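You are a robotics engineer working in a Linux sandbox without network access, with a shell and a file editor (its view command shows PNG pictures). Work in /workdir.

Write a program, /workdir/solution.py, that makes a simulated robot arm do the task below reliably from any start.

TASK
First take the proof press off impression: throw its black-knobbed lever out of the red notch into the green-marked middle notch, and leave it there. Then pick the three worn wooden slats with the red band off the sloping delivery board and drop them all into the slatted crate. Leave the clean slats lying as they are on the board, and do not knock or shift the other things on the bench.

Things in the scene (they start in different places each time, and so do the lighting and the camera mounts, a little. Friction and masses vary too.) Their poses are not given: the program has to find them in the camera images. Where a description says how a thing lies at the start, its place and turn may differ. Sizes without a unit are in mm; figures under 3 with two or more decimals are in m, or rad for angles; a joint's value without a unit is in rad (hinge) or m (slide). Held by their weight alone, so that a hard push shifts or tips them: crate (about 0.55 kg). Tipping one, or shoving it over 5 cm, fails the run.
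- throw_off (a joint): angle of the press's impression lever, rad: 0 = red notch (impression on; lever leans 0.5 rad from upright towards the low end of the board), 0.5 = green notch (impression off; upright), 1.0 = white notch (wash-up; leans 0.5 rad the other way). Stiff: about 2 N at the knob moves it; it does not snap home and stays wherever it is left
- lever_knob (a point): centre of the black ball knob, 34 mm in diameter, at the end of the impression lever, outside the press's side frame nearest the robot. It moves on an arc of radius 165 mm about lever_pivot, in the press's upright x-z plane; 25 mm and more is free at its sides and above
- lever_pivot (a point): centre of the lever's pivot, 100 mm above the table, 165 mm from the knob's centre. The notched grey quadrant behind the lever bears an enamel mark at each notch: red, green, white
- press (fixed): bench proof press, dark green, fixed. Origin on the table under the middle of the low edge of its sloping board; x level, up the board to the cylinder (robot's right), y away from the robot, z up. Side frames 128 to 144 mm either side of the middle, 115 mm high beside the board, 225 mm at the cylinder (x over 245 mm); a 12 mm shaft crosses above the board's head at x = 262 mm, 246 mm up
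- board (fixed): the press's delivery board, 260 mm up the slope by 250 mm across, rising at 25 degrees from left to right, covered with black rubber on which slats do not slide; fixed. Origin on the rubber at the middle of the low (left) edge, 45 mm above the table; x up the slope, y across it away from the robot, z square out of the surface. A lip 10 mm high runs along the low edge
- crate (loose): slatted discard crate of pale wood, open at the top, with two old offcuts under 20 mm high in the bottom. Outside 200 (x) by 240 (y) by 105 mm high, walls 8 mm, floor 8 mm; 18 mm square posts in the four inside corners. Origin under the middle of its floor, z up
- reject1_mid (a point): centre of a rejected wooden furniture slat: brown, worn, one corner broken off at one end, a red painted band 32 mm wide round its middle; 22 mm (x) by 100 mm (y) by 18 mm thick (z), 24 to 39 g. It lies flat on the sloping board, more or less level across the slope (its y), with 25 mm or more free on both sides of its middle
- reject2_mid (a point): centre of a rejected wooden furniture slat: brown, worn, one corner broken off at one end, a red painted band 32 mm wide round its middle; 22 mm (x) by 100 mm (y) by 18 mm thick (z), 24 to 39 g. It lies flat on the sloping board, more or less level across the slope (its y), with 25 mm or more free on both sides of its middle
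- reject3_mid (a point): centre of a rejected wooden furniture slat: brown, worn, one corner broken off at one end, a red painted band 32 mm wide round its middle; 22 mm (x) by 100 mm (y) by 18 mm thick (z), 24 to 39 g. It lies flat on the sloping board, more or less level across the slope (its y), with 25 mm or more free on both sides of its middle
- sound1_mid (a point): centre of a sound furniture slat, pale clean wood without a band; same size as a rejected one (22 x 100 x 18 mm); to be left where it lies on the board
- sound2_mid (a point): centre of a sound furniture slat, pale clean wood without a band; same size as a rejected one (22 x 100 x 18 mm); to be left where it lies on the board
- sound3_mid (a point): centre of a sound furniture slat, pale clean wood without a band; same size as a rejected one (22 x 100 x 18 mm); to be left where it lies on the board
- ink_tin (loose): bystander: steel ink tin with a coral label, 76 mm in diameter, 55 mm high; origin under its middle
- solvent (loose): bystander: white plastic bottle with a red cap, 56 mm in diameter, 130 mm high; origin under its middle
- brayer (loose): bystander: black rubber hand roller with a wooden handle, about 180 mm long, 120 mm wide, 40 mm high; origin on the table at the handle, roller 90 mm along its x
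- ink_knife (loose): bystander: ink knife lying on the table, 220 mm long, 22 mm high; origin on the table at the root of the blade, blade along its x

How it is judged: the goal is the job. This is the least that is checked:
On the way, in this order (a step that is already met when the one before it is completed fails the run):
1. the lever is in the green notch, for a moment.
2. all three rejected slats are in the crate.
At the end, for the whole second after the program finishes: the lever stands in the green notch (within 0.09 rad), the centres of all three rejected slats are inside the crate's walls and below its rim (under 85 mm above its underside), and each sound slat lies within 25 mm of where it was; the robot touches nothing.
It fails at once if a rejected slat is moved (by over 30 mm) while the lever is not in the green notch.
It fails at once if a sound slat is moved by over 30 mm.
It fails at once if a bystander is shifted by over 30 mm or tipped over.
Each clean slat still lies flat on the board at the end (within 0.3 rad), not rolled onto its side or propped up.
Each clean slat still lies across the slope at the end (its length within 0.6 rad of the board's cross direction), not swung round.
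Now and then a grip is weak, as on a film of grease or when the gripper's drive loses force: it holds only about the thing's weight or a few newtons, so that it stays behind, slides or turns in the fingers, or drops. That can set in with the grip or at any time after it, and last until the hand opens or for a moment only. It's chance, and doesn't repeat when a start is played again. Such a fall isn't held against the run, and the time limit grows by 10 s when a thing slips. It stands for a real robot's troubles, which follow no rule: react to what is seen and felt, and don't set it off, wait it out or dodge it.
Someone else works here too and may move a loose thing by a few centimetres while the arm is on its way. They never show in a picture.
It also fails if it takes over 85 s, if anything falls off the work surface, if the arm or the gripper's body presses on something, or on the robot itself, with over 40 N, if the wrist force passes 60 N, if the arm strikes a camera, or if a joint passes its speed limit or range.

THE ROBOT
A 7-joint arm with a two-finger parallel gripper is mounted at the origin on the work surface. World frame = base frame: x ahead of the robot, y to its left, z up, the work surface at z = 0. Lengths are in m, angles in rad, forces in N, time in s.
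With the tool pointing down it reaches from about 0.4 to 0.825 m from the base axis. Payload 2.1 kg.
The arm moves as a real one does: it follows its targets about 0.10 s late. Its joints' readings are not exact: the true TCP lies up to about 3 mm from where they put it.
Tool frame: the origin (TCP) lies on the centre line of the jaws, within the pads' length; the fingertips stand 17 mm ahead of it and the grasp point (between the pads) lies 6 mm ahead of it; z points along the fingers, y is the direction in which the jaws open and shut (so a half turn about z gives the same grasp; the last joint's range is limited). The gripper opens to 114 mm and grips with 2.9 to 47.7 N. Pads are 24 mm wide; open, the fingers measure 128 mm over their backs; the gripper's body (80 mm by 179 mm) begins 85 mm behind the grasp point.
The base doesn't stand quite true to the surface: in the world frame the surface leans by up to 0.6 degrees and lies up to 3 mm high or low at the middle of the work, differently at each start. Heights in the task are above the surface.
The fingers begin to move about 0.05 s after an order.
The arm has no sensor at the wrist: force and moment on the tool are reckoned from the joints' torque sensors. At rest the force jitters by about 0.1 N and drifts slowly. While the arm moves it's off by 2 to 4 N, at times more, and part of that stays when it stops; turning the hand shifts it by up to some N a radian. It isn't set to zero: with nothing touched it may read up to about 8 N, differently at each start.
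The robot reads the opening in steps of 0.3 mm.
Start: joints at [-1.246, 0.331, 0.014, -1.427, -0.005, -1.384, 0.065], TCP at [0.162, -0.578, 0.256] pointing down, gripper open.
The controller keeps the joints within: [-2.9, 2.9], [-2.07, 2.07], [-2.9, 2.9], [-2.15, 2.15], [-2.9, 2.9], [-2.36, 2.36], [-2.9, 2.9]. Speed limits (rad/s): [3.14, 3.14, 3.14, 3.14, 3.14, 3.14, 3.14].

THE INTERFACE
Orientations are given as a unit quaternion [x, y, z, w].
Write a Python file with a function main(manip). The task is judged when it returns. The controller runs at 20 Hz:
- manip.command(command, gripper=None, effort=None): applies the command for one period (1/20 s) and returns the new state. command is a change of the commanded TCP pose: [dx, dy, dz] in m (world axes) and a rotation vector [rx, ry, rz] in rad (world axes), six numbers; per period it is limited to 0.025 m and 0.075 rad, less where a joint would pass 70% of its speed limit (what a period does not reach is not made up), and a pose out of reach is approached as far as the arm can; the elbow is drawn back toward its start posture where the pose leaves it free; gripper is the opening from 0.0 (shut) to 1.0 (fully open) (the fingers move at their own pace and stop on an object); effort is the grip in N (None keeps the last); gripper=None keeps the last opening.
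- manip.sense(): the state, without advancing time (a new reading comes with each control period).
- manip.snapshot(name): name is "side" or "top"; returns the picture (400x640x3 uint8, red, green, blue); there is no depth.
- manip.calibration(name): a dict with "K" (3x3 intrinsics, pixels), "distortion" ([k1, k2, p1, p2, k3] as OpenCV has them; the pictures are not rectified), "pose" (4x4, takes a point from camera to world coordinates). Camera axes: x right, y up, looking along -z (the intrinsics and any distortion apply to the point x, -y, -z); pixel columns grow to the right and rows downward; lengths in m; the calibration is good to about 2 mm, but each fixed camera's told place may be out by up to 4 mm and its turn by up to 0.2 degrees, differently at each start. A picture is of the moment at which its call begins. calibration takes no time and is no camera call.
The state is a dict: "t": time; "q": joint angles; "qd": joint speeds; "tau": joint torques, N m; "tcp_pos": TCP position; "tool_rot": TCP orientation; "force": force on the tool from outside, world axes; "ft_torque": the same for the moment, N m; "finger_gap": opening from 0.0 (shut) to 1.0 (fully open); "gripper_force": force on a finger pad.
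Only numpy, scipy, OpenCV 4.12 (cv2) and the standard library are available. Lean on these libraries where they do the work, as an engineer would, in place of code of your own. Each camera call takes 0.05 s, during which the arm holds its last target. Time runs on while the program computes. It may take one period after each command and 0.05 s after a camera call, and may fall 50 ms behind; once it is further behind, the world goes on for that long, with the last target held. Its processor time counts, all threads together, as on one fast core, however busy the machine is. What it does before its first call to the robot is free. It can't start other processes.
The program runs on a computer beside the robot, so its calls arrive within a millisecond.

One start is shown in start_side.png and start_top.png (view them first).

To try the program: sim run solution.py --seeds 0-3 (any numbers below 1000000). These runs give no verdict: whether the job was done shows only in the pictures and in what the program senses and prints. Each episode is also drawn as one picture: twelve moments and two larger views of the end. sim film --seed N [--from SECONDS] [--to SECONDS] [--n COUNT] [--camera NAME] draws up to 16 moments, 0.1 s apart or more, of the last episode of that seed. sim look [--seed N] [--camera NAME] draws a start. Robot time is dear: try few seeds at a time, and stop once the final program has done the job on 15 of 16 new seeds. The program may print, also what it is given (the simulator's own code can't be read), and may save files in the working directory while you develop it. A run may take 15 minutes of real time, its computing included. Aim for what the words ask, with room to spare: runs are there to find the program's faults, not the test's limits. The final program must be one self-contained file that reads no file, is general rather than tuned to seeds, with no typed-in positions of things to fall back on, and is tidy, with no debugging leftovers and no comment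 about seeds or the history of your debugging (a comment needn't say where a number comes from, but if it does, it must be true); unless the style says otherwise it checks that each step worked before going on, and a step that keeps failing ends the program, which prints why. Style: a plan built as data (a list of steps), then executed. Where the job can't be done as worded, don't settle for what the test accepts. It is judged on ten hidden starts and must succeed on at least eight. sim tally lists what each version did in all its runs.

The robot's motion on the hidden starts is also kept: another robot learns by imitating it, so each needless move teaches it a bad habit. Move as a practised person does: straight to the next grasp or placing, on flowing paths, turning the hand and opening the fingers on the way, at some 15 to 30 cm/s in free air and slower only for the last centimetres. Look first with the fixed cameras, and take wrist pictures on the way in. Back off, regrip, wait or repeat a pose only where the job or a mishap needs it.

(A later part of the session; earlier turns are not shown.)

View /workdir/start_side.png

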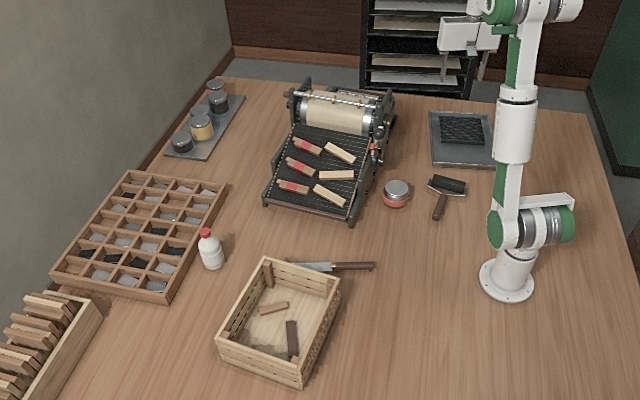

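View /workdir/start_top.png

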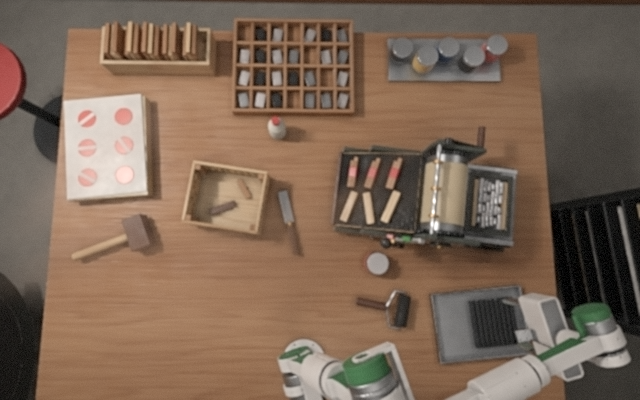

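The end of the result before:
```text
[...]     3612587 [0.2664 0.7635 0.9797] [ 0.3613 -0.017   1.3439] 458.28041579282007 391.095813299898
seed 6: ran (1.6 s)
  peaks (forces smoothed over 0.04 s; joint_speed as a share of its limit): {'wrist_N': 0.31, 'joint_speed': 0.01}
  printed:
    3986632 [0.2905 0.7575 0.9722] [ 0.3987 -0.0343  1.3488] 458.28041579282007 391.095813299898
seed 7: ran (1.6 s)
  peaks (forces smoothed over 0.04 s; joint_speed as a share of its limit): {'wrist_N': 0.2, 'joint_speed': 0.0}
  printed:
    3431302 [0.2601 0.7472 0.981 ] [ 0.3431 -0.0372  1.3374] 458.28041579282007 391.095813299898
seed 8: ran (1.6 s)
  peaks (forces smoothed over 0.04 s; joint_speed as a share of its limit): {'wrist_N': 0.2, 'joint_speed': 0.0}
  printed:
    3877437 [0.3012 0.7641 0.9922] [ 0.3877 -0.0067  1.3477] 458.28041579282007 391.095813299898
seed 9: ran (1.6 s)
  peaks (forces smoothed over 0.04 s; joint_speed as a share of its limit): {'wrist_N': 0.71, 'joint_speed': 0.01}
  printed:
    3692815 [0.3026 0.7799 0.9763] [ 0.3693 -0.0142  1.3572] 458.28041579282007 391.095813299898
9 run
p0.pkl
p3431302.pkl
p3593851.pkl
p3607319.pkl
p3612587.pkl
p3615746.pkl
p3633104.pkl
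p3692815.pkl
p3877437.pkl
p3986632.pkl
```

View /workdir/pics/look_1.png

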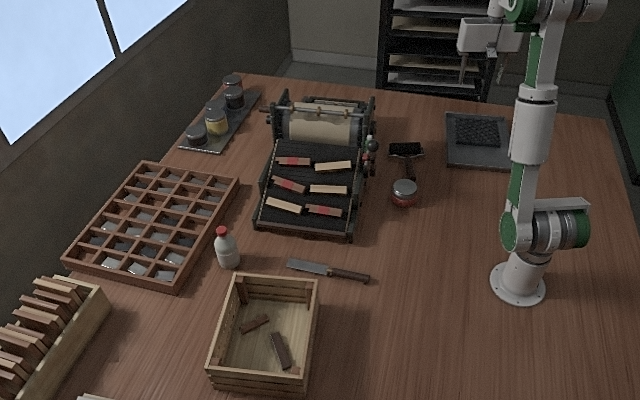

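```bash
cd /workdir; i=1; for k in 3633104 3593851 3615746 3607319 3612587 3986632 3431302 3877437 3692815; do mv data/p$k.pkl data/p$i.pkl; i=$((i+1)); done
cat > v1.py <<'E'
import pickle,cv2,numpy as np
D=[pickle.load(open(f'data/p{i}.pkl','rb')) for i in range(10)]
def grid(ims,c):
    while len(ims)%c: ims.append(ims[0]*0)
    return np.vstack([np.hstack(ims[i:i+c]) for i in range(0,len(ims),c)])[...,::-1]
cv2.imwrite('pics/a.png',grid([d['top'][0] for d in D[1:]],3))
cv2.imwrite('pics/b.png',grid([d['side'][0] for d in D[1:]],3))
up=lambda a,f:cv2.resize(a,None,fx=f,fy=f,interpolation=cv2.INTER_CUBIC)
cv2.imwrite('pics/c.png',grid([up(d['top'][0][120:290,310:530],4) for d in D[:4]],2))
cv2.imwrite('pics/d.png',grid([up(d['side'][0][60:260,220:440],4) for d in D[:4]],2))
print(np.std(D[0]['top'][0].astype(float)-D[0]['top'][1]),np.std(D[0]['side'][0].astype(float)-D[0]['side'][1]))
E
python3 v1.py
```

View /workdir/pics/a.png

View /workdir/pics/b.png

View /workdir/pics/c.png

View /workdir/pics/d.png

```text
2.9051335137695617 2.776598626422134
```

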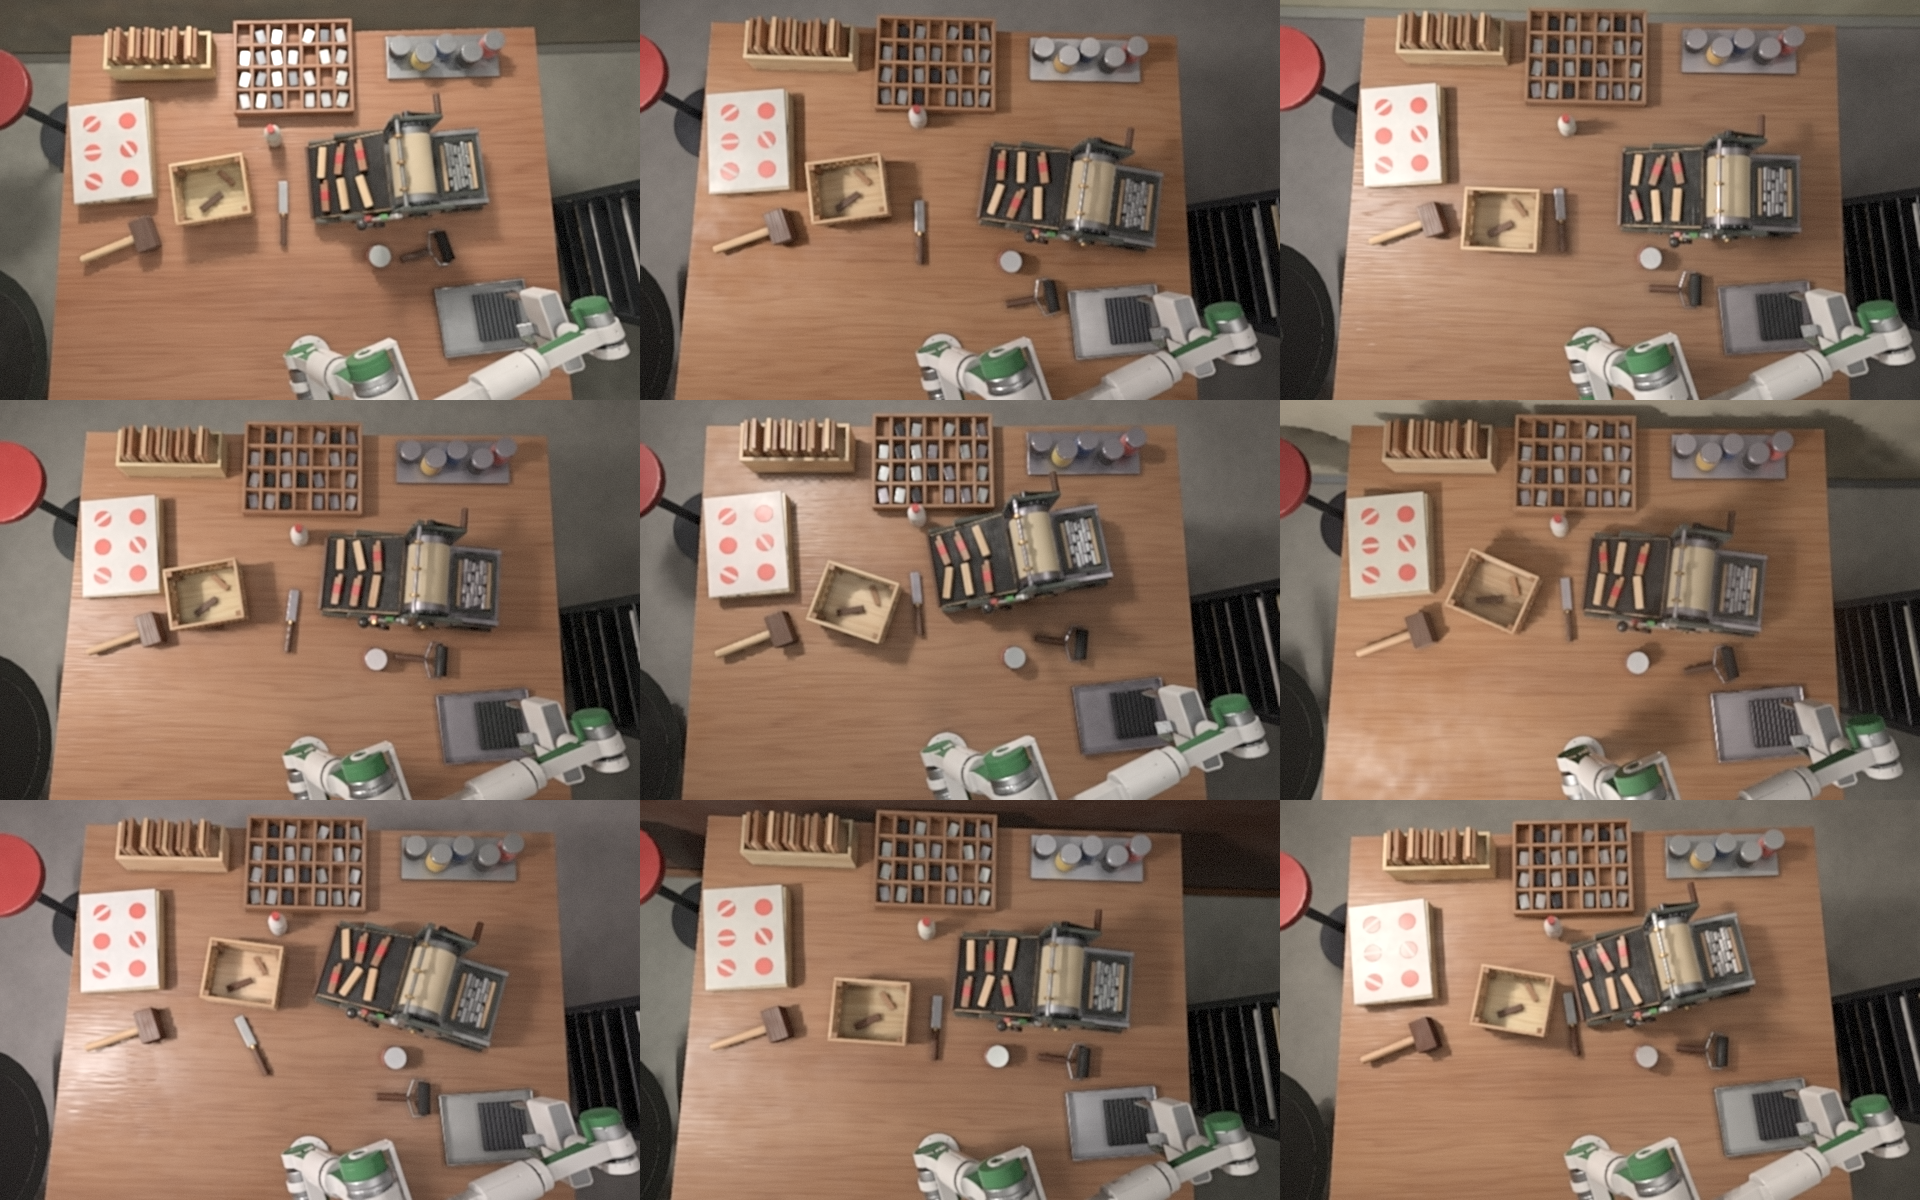

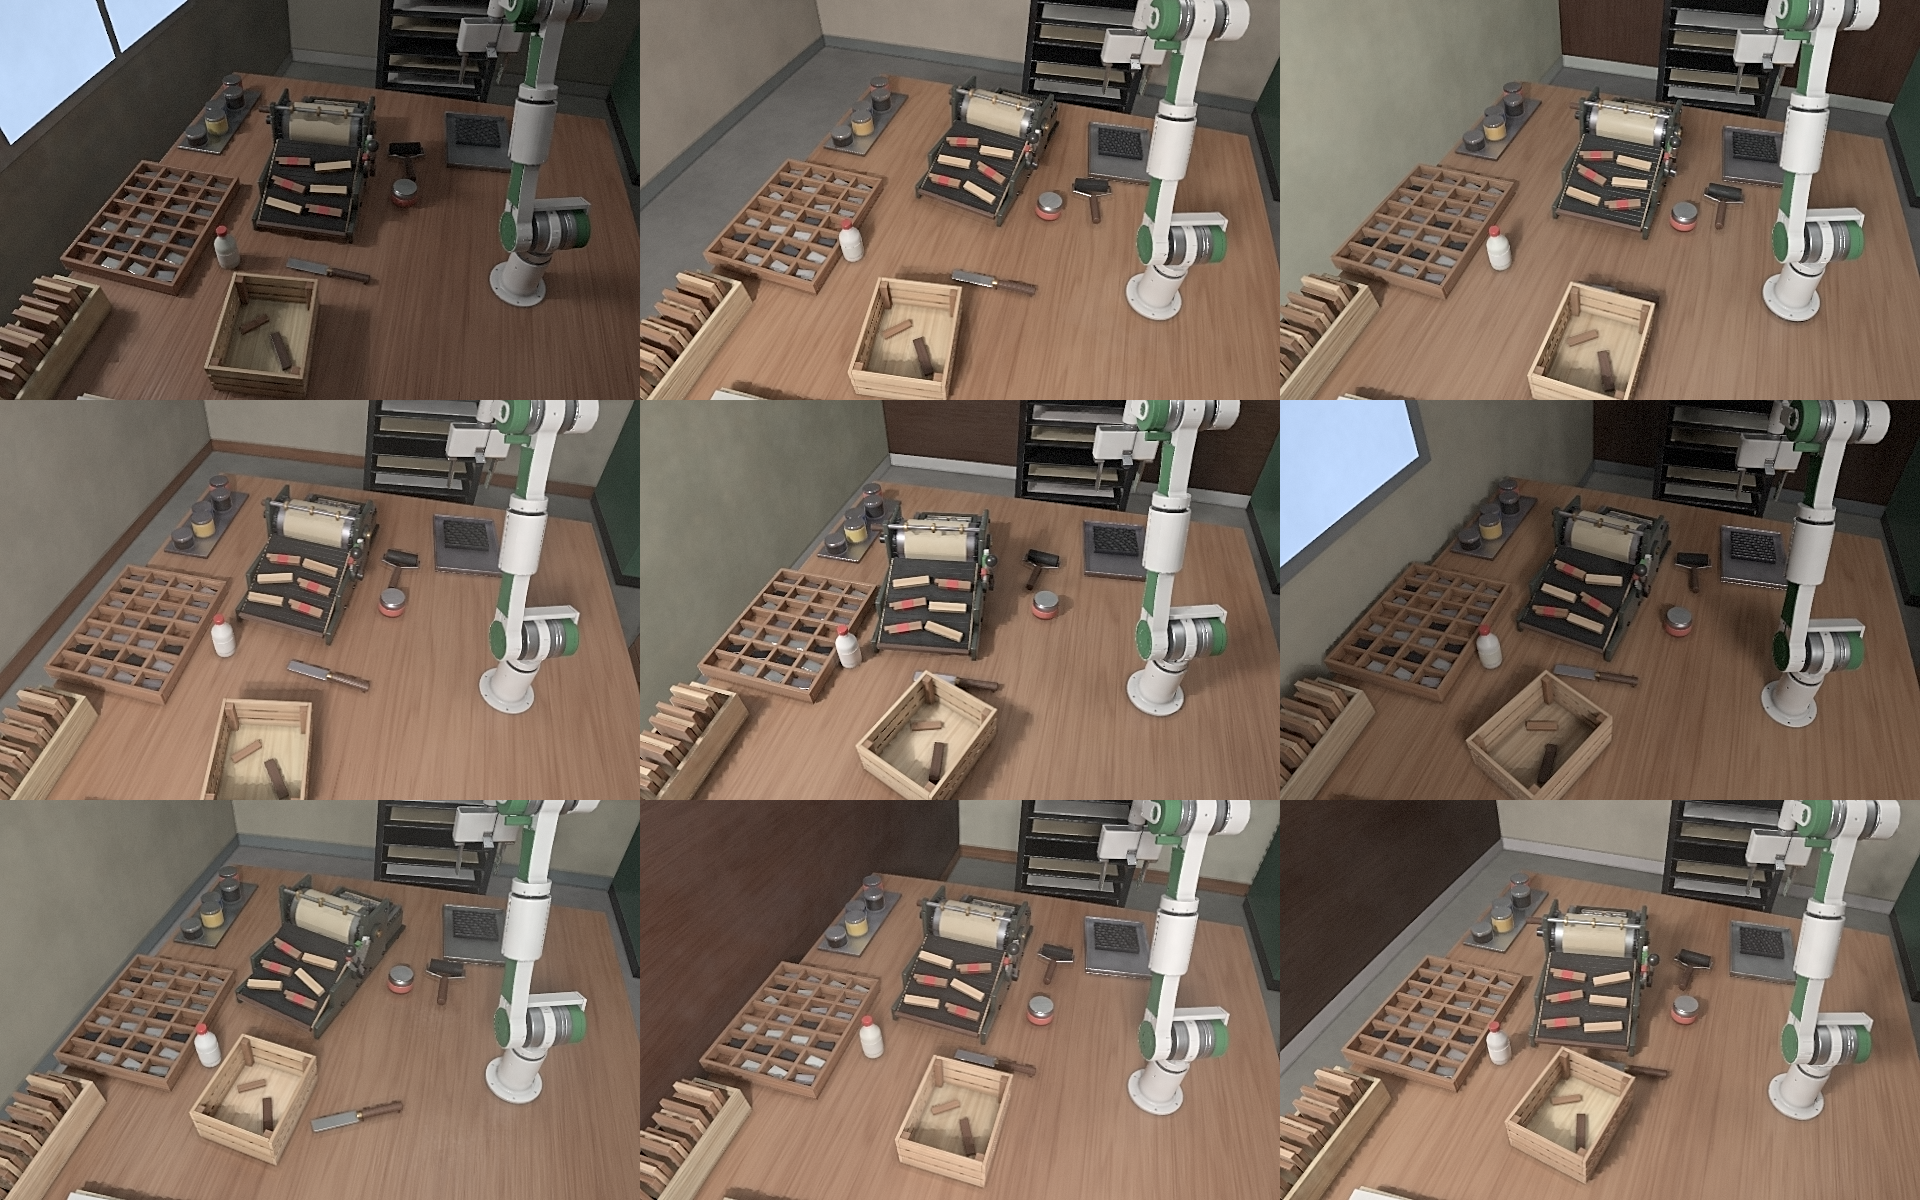

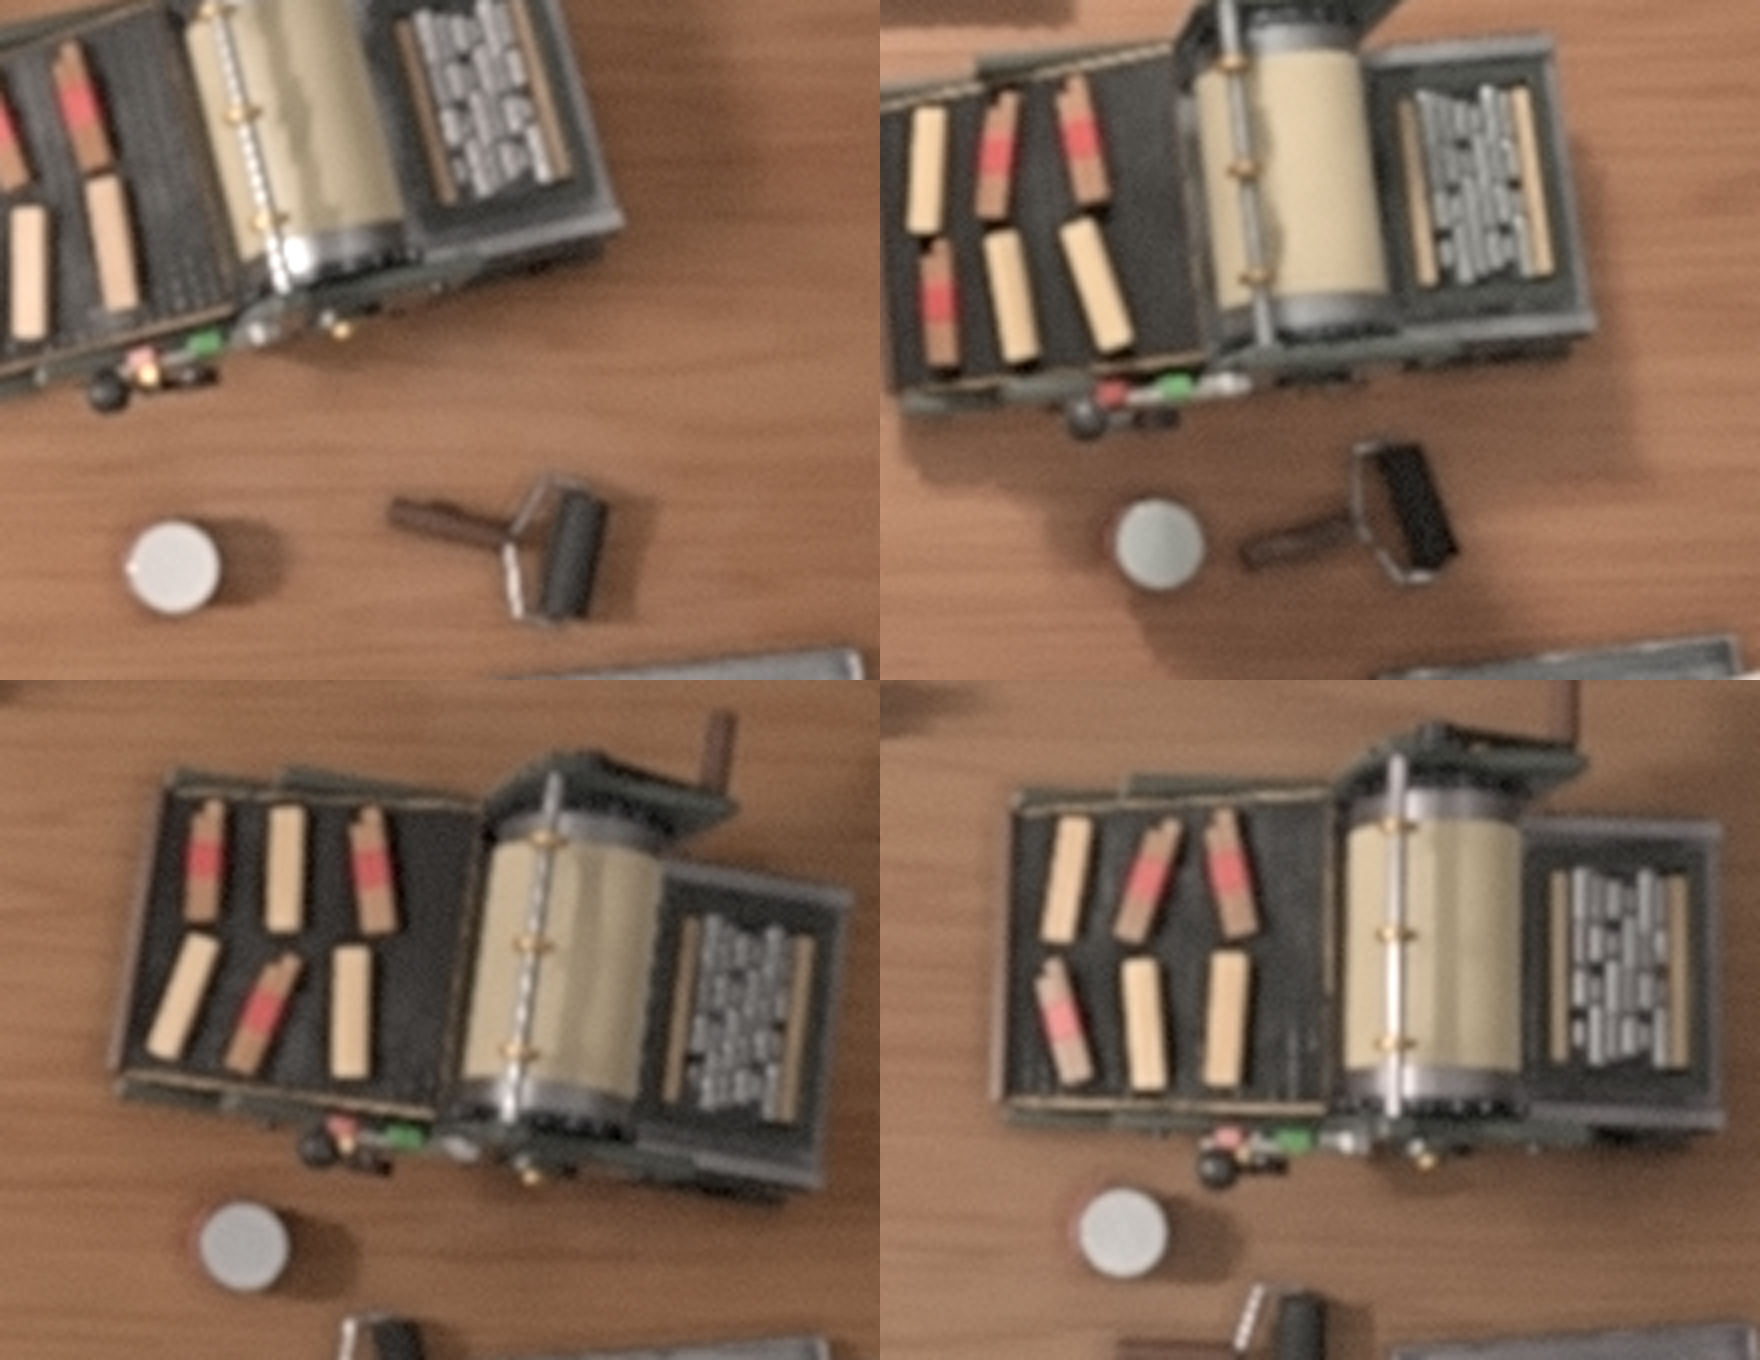

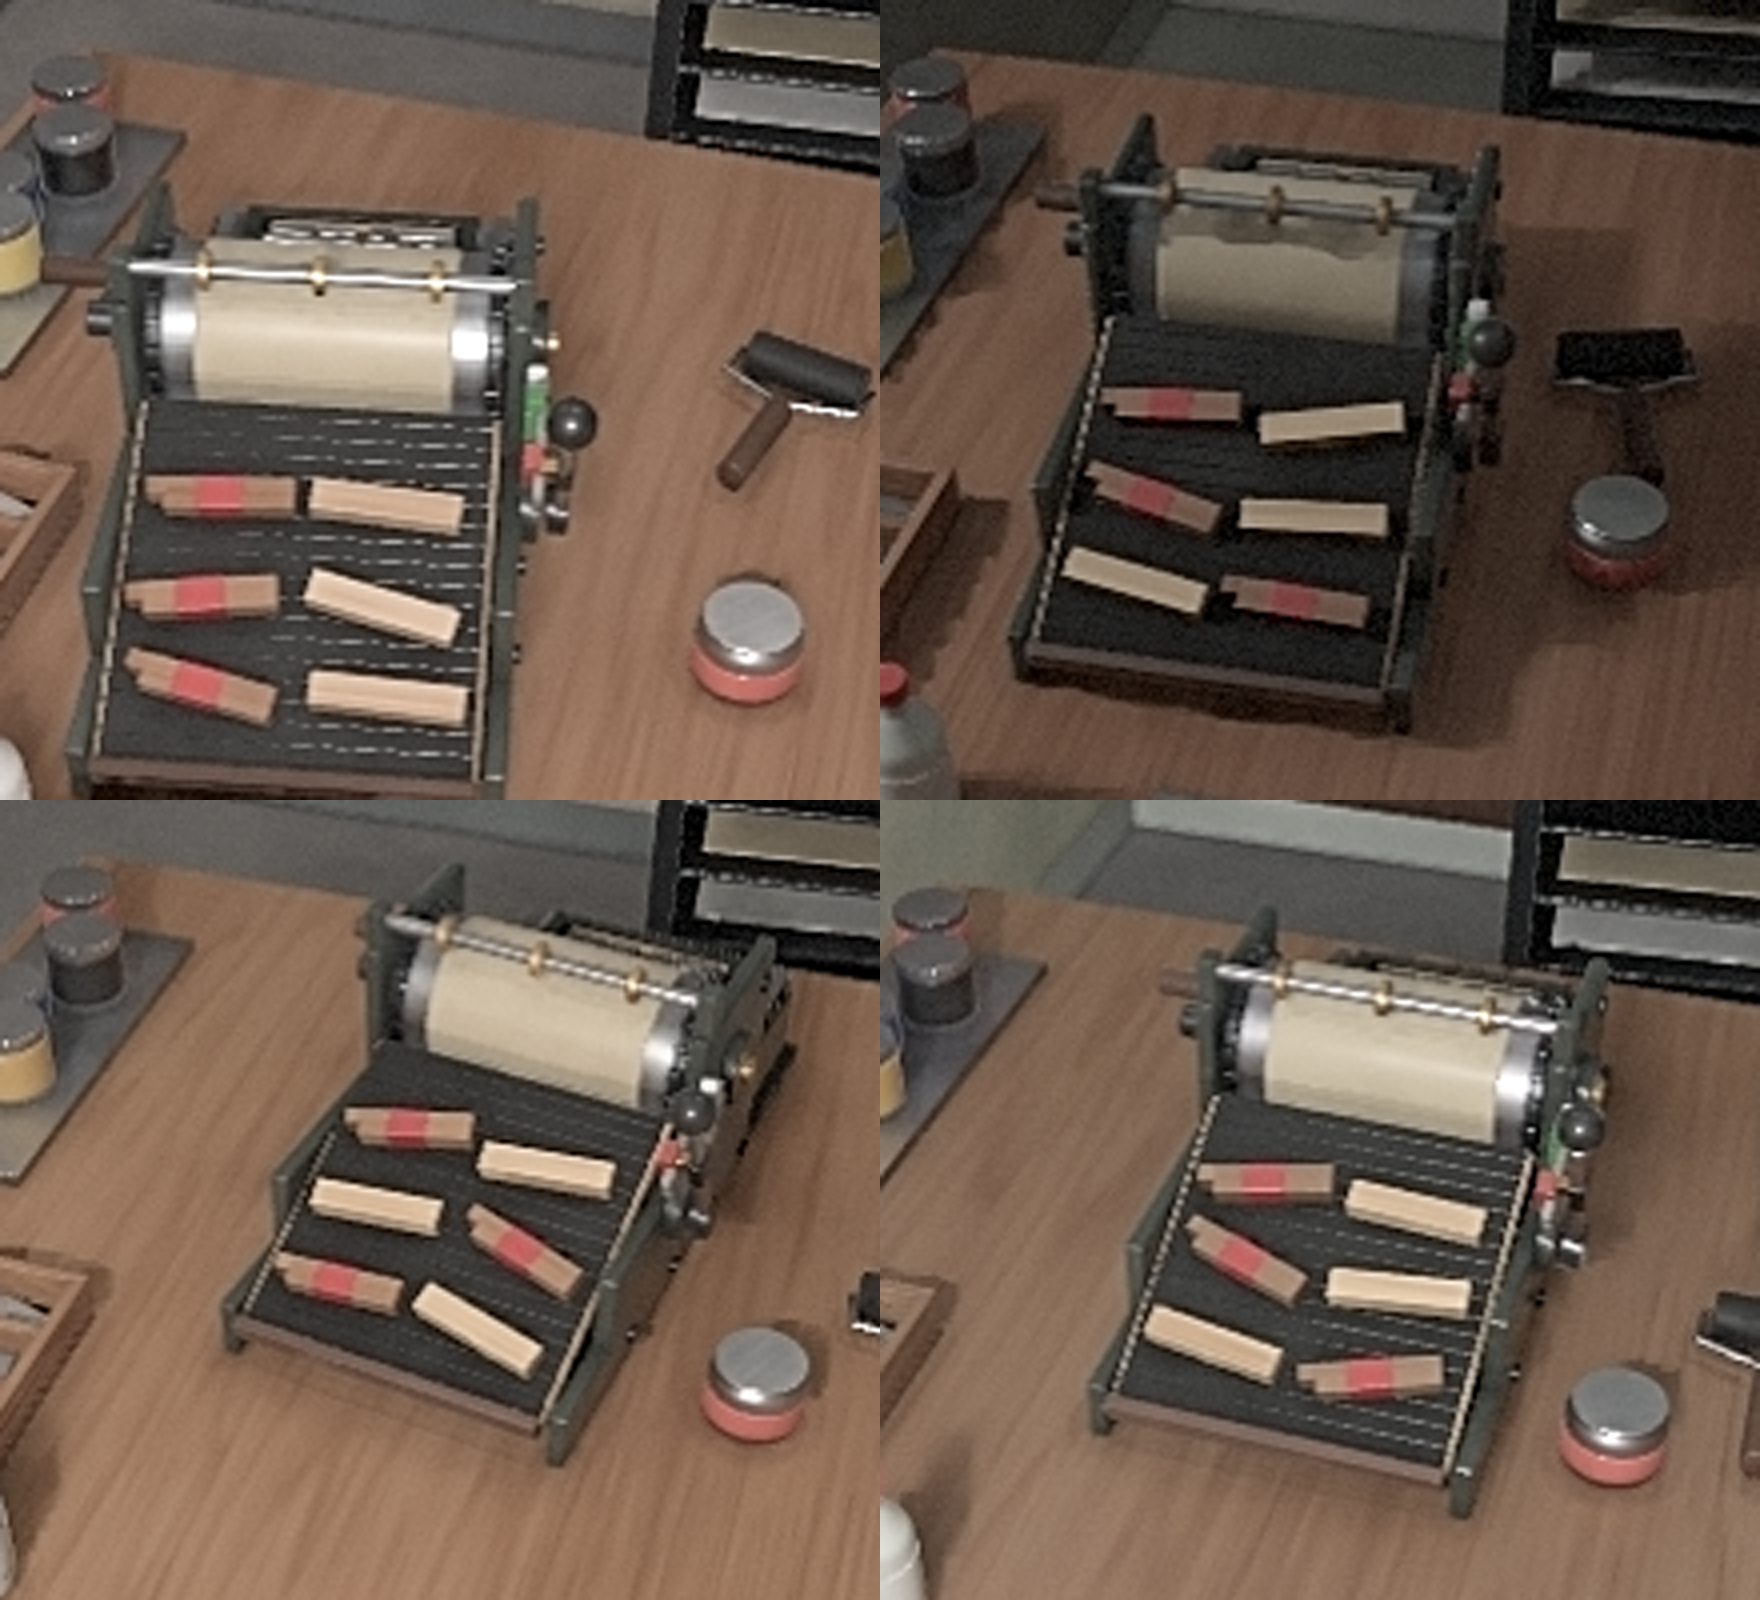

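```bash
cd /workdir; cat > v2.py <<'E'
import pickle,cv2,numpy as np
np.set_printoptions(precision=4,suppress=True,linewidth=150)
D=[pickle.load(open(f'data/p{i}.pkl','rb')) for i in range(10)]
def grid(ims,c):
    while len(ims)%c: ims.append(ims[0]*0)
    return np.ascontiguousarray(np.vstack([np.hstack(ims[i:i+c]) for i in range(0,len(ims),c)])[...,::-1])
up=lambda a,f:cv2.resize(a,None,fx=f,fy=f,interpolation=cv2.INTER_CUBIC)
if __name__=='__main__':
    def f(im):
        r,g,b=cv2.split(im.astype(np.float32)); s=r+g+b+30
        m=(r-2*g+b)/s; y=(r-b)/s
        return np.hstack([np.dstack([np.clip(128+m*900,0,255)]*3),np.dstack([np.clip(50+y*700,0,255)]*3),im]).astype(np.uint8)
    cv2.imwrite('pics/a.png',grid([f(D[i]['top'][0]) for i in (0,1,6,7)],1))
    cv2.imwrite('pics/b.png',grid([f(D[i]['side'][0]) for i in (0,1,6,7)],1))
    cv2.imwrite('pics/c.png',grid([up(d['top'][0][130:270,150:300],3) for d in D],4))
E
python3 v2.py
```

View /workdir/pics/a.png

View /workdir/pics/b.png

View /workdir/pics/c.png

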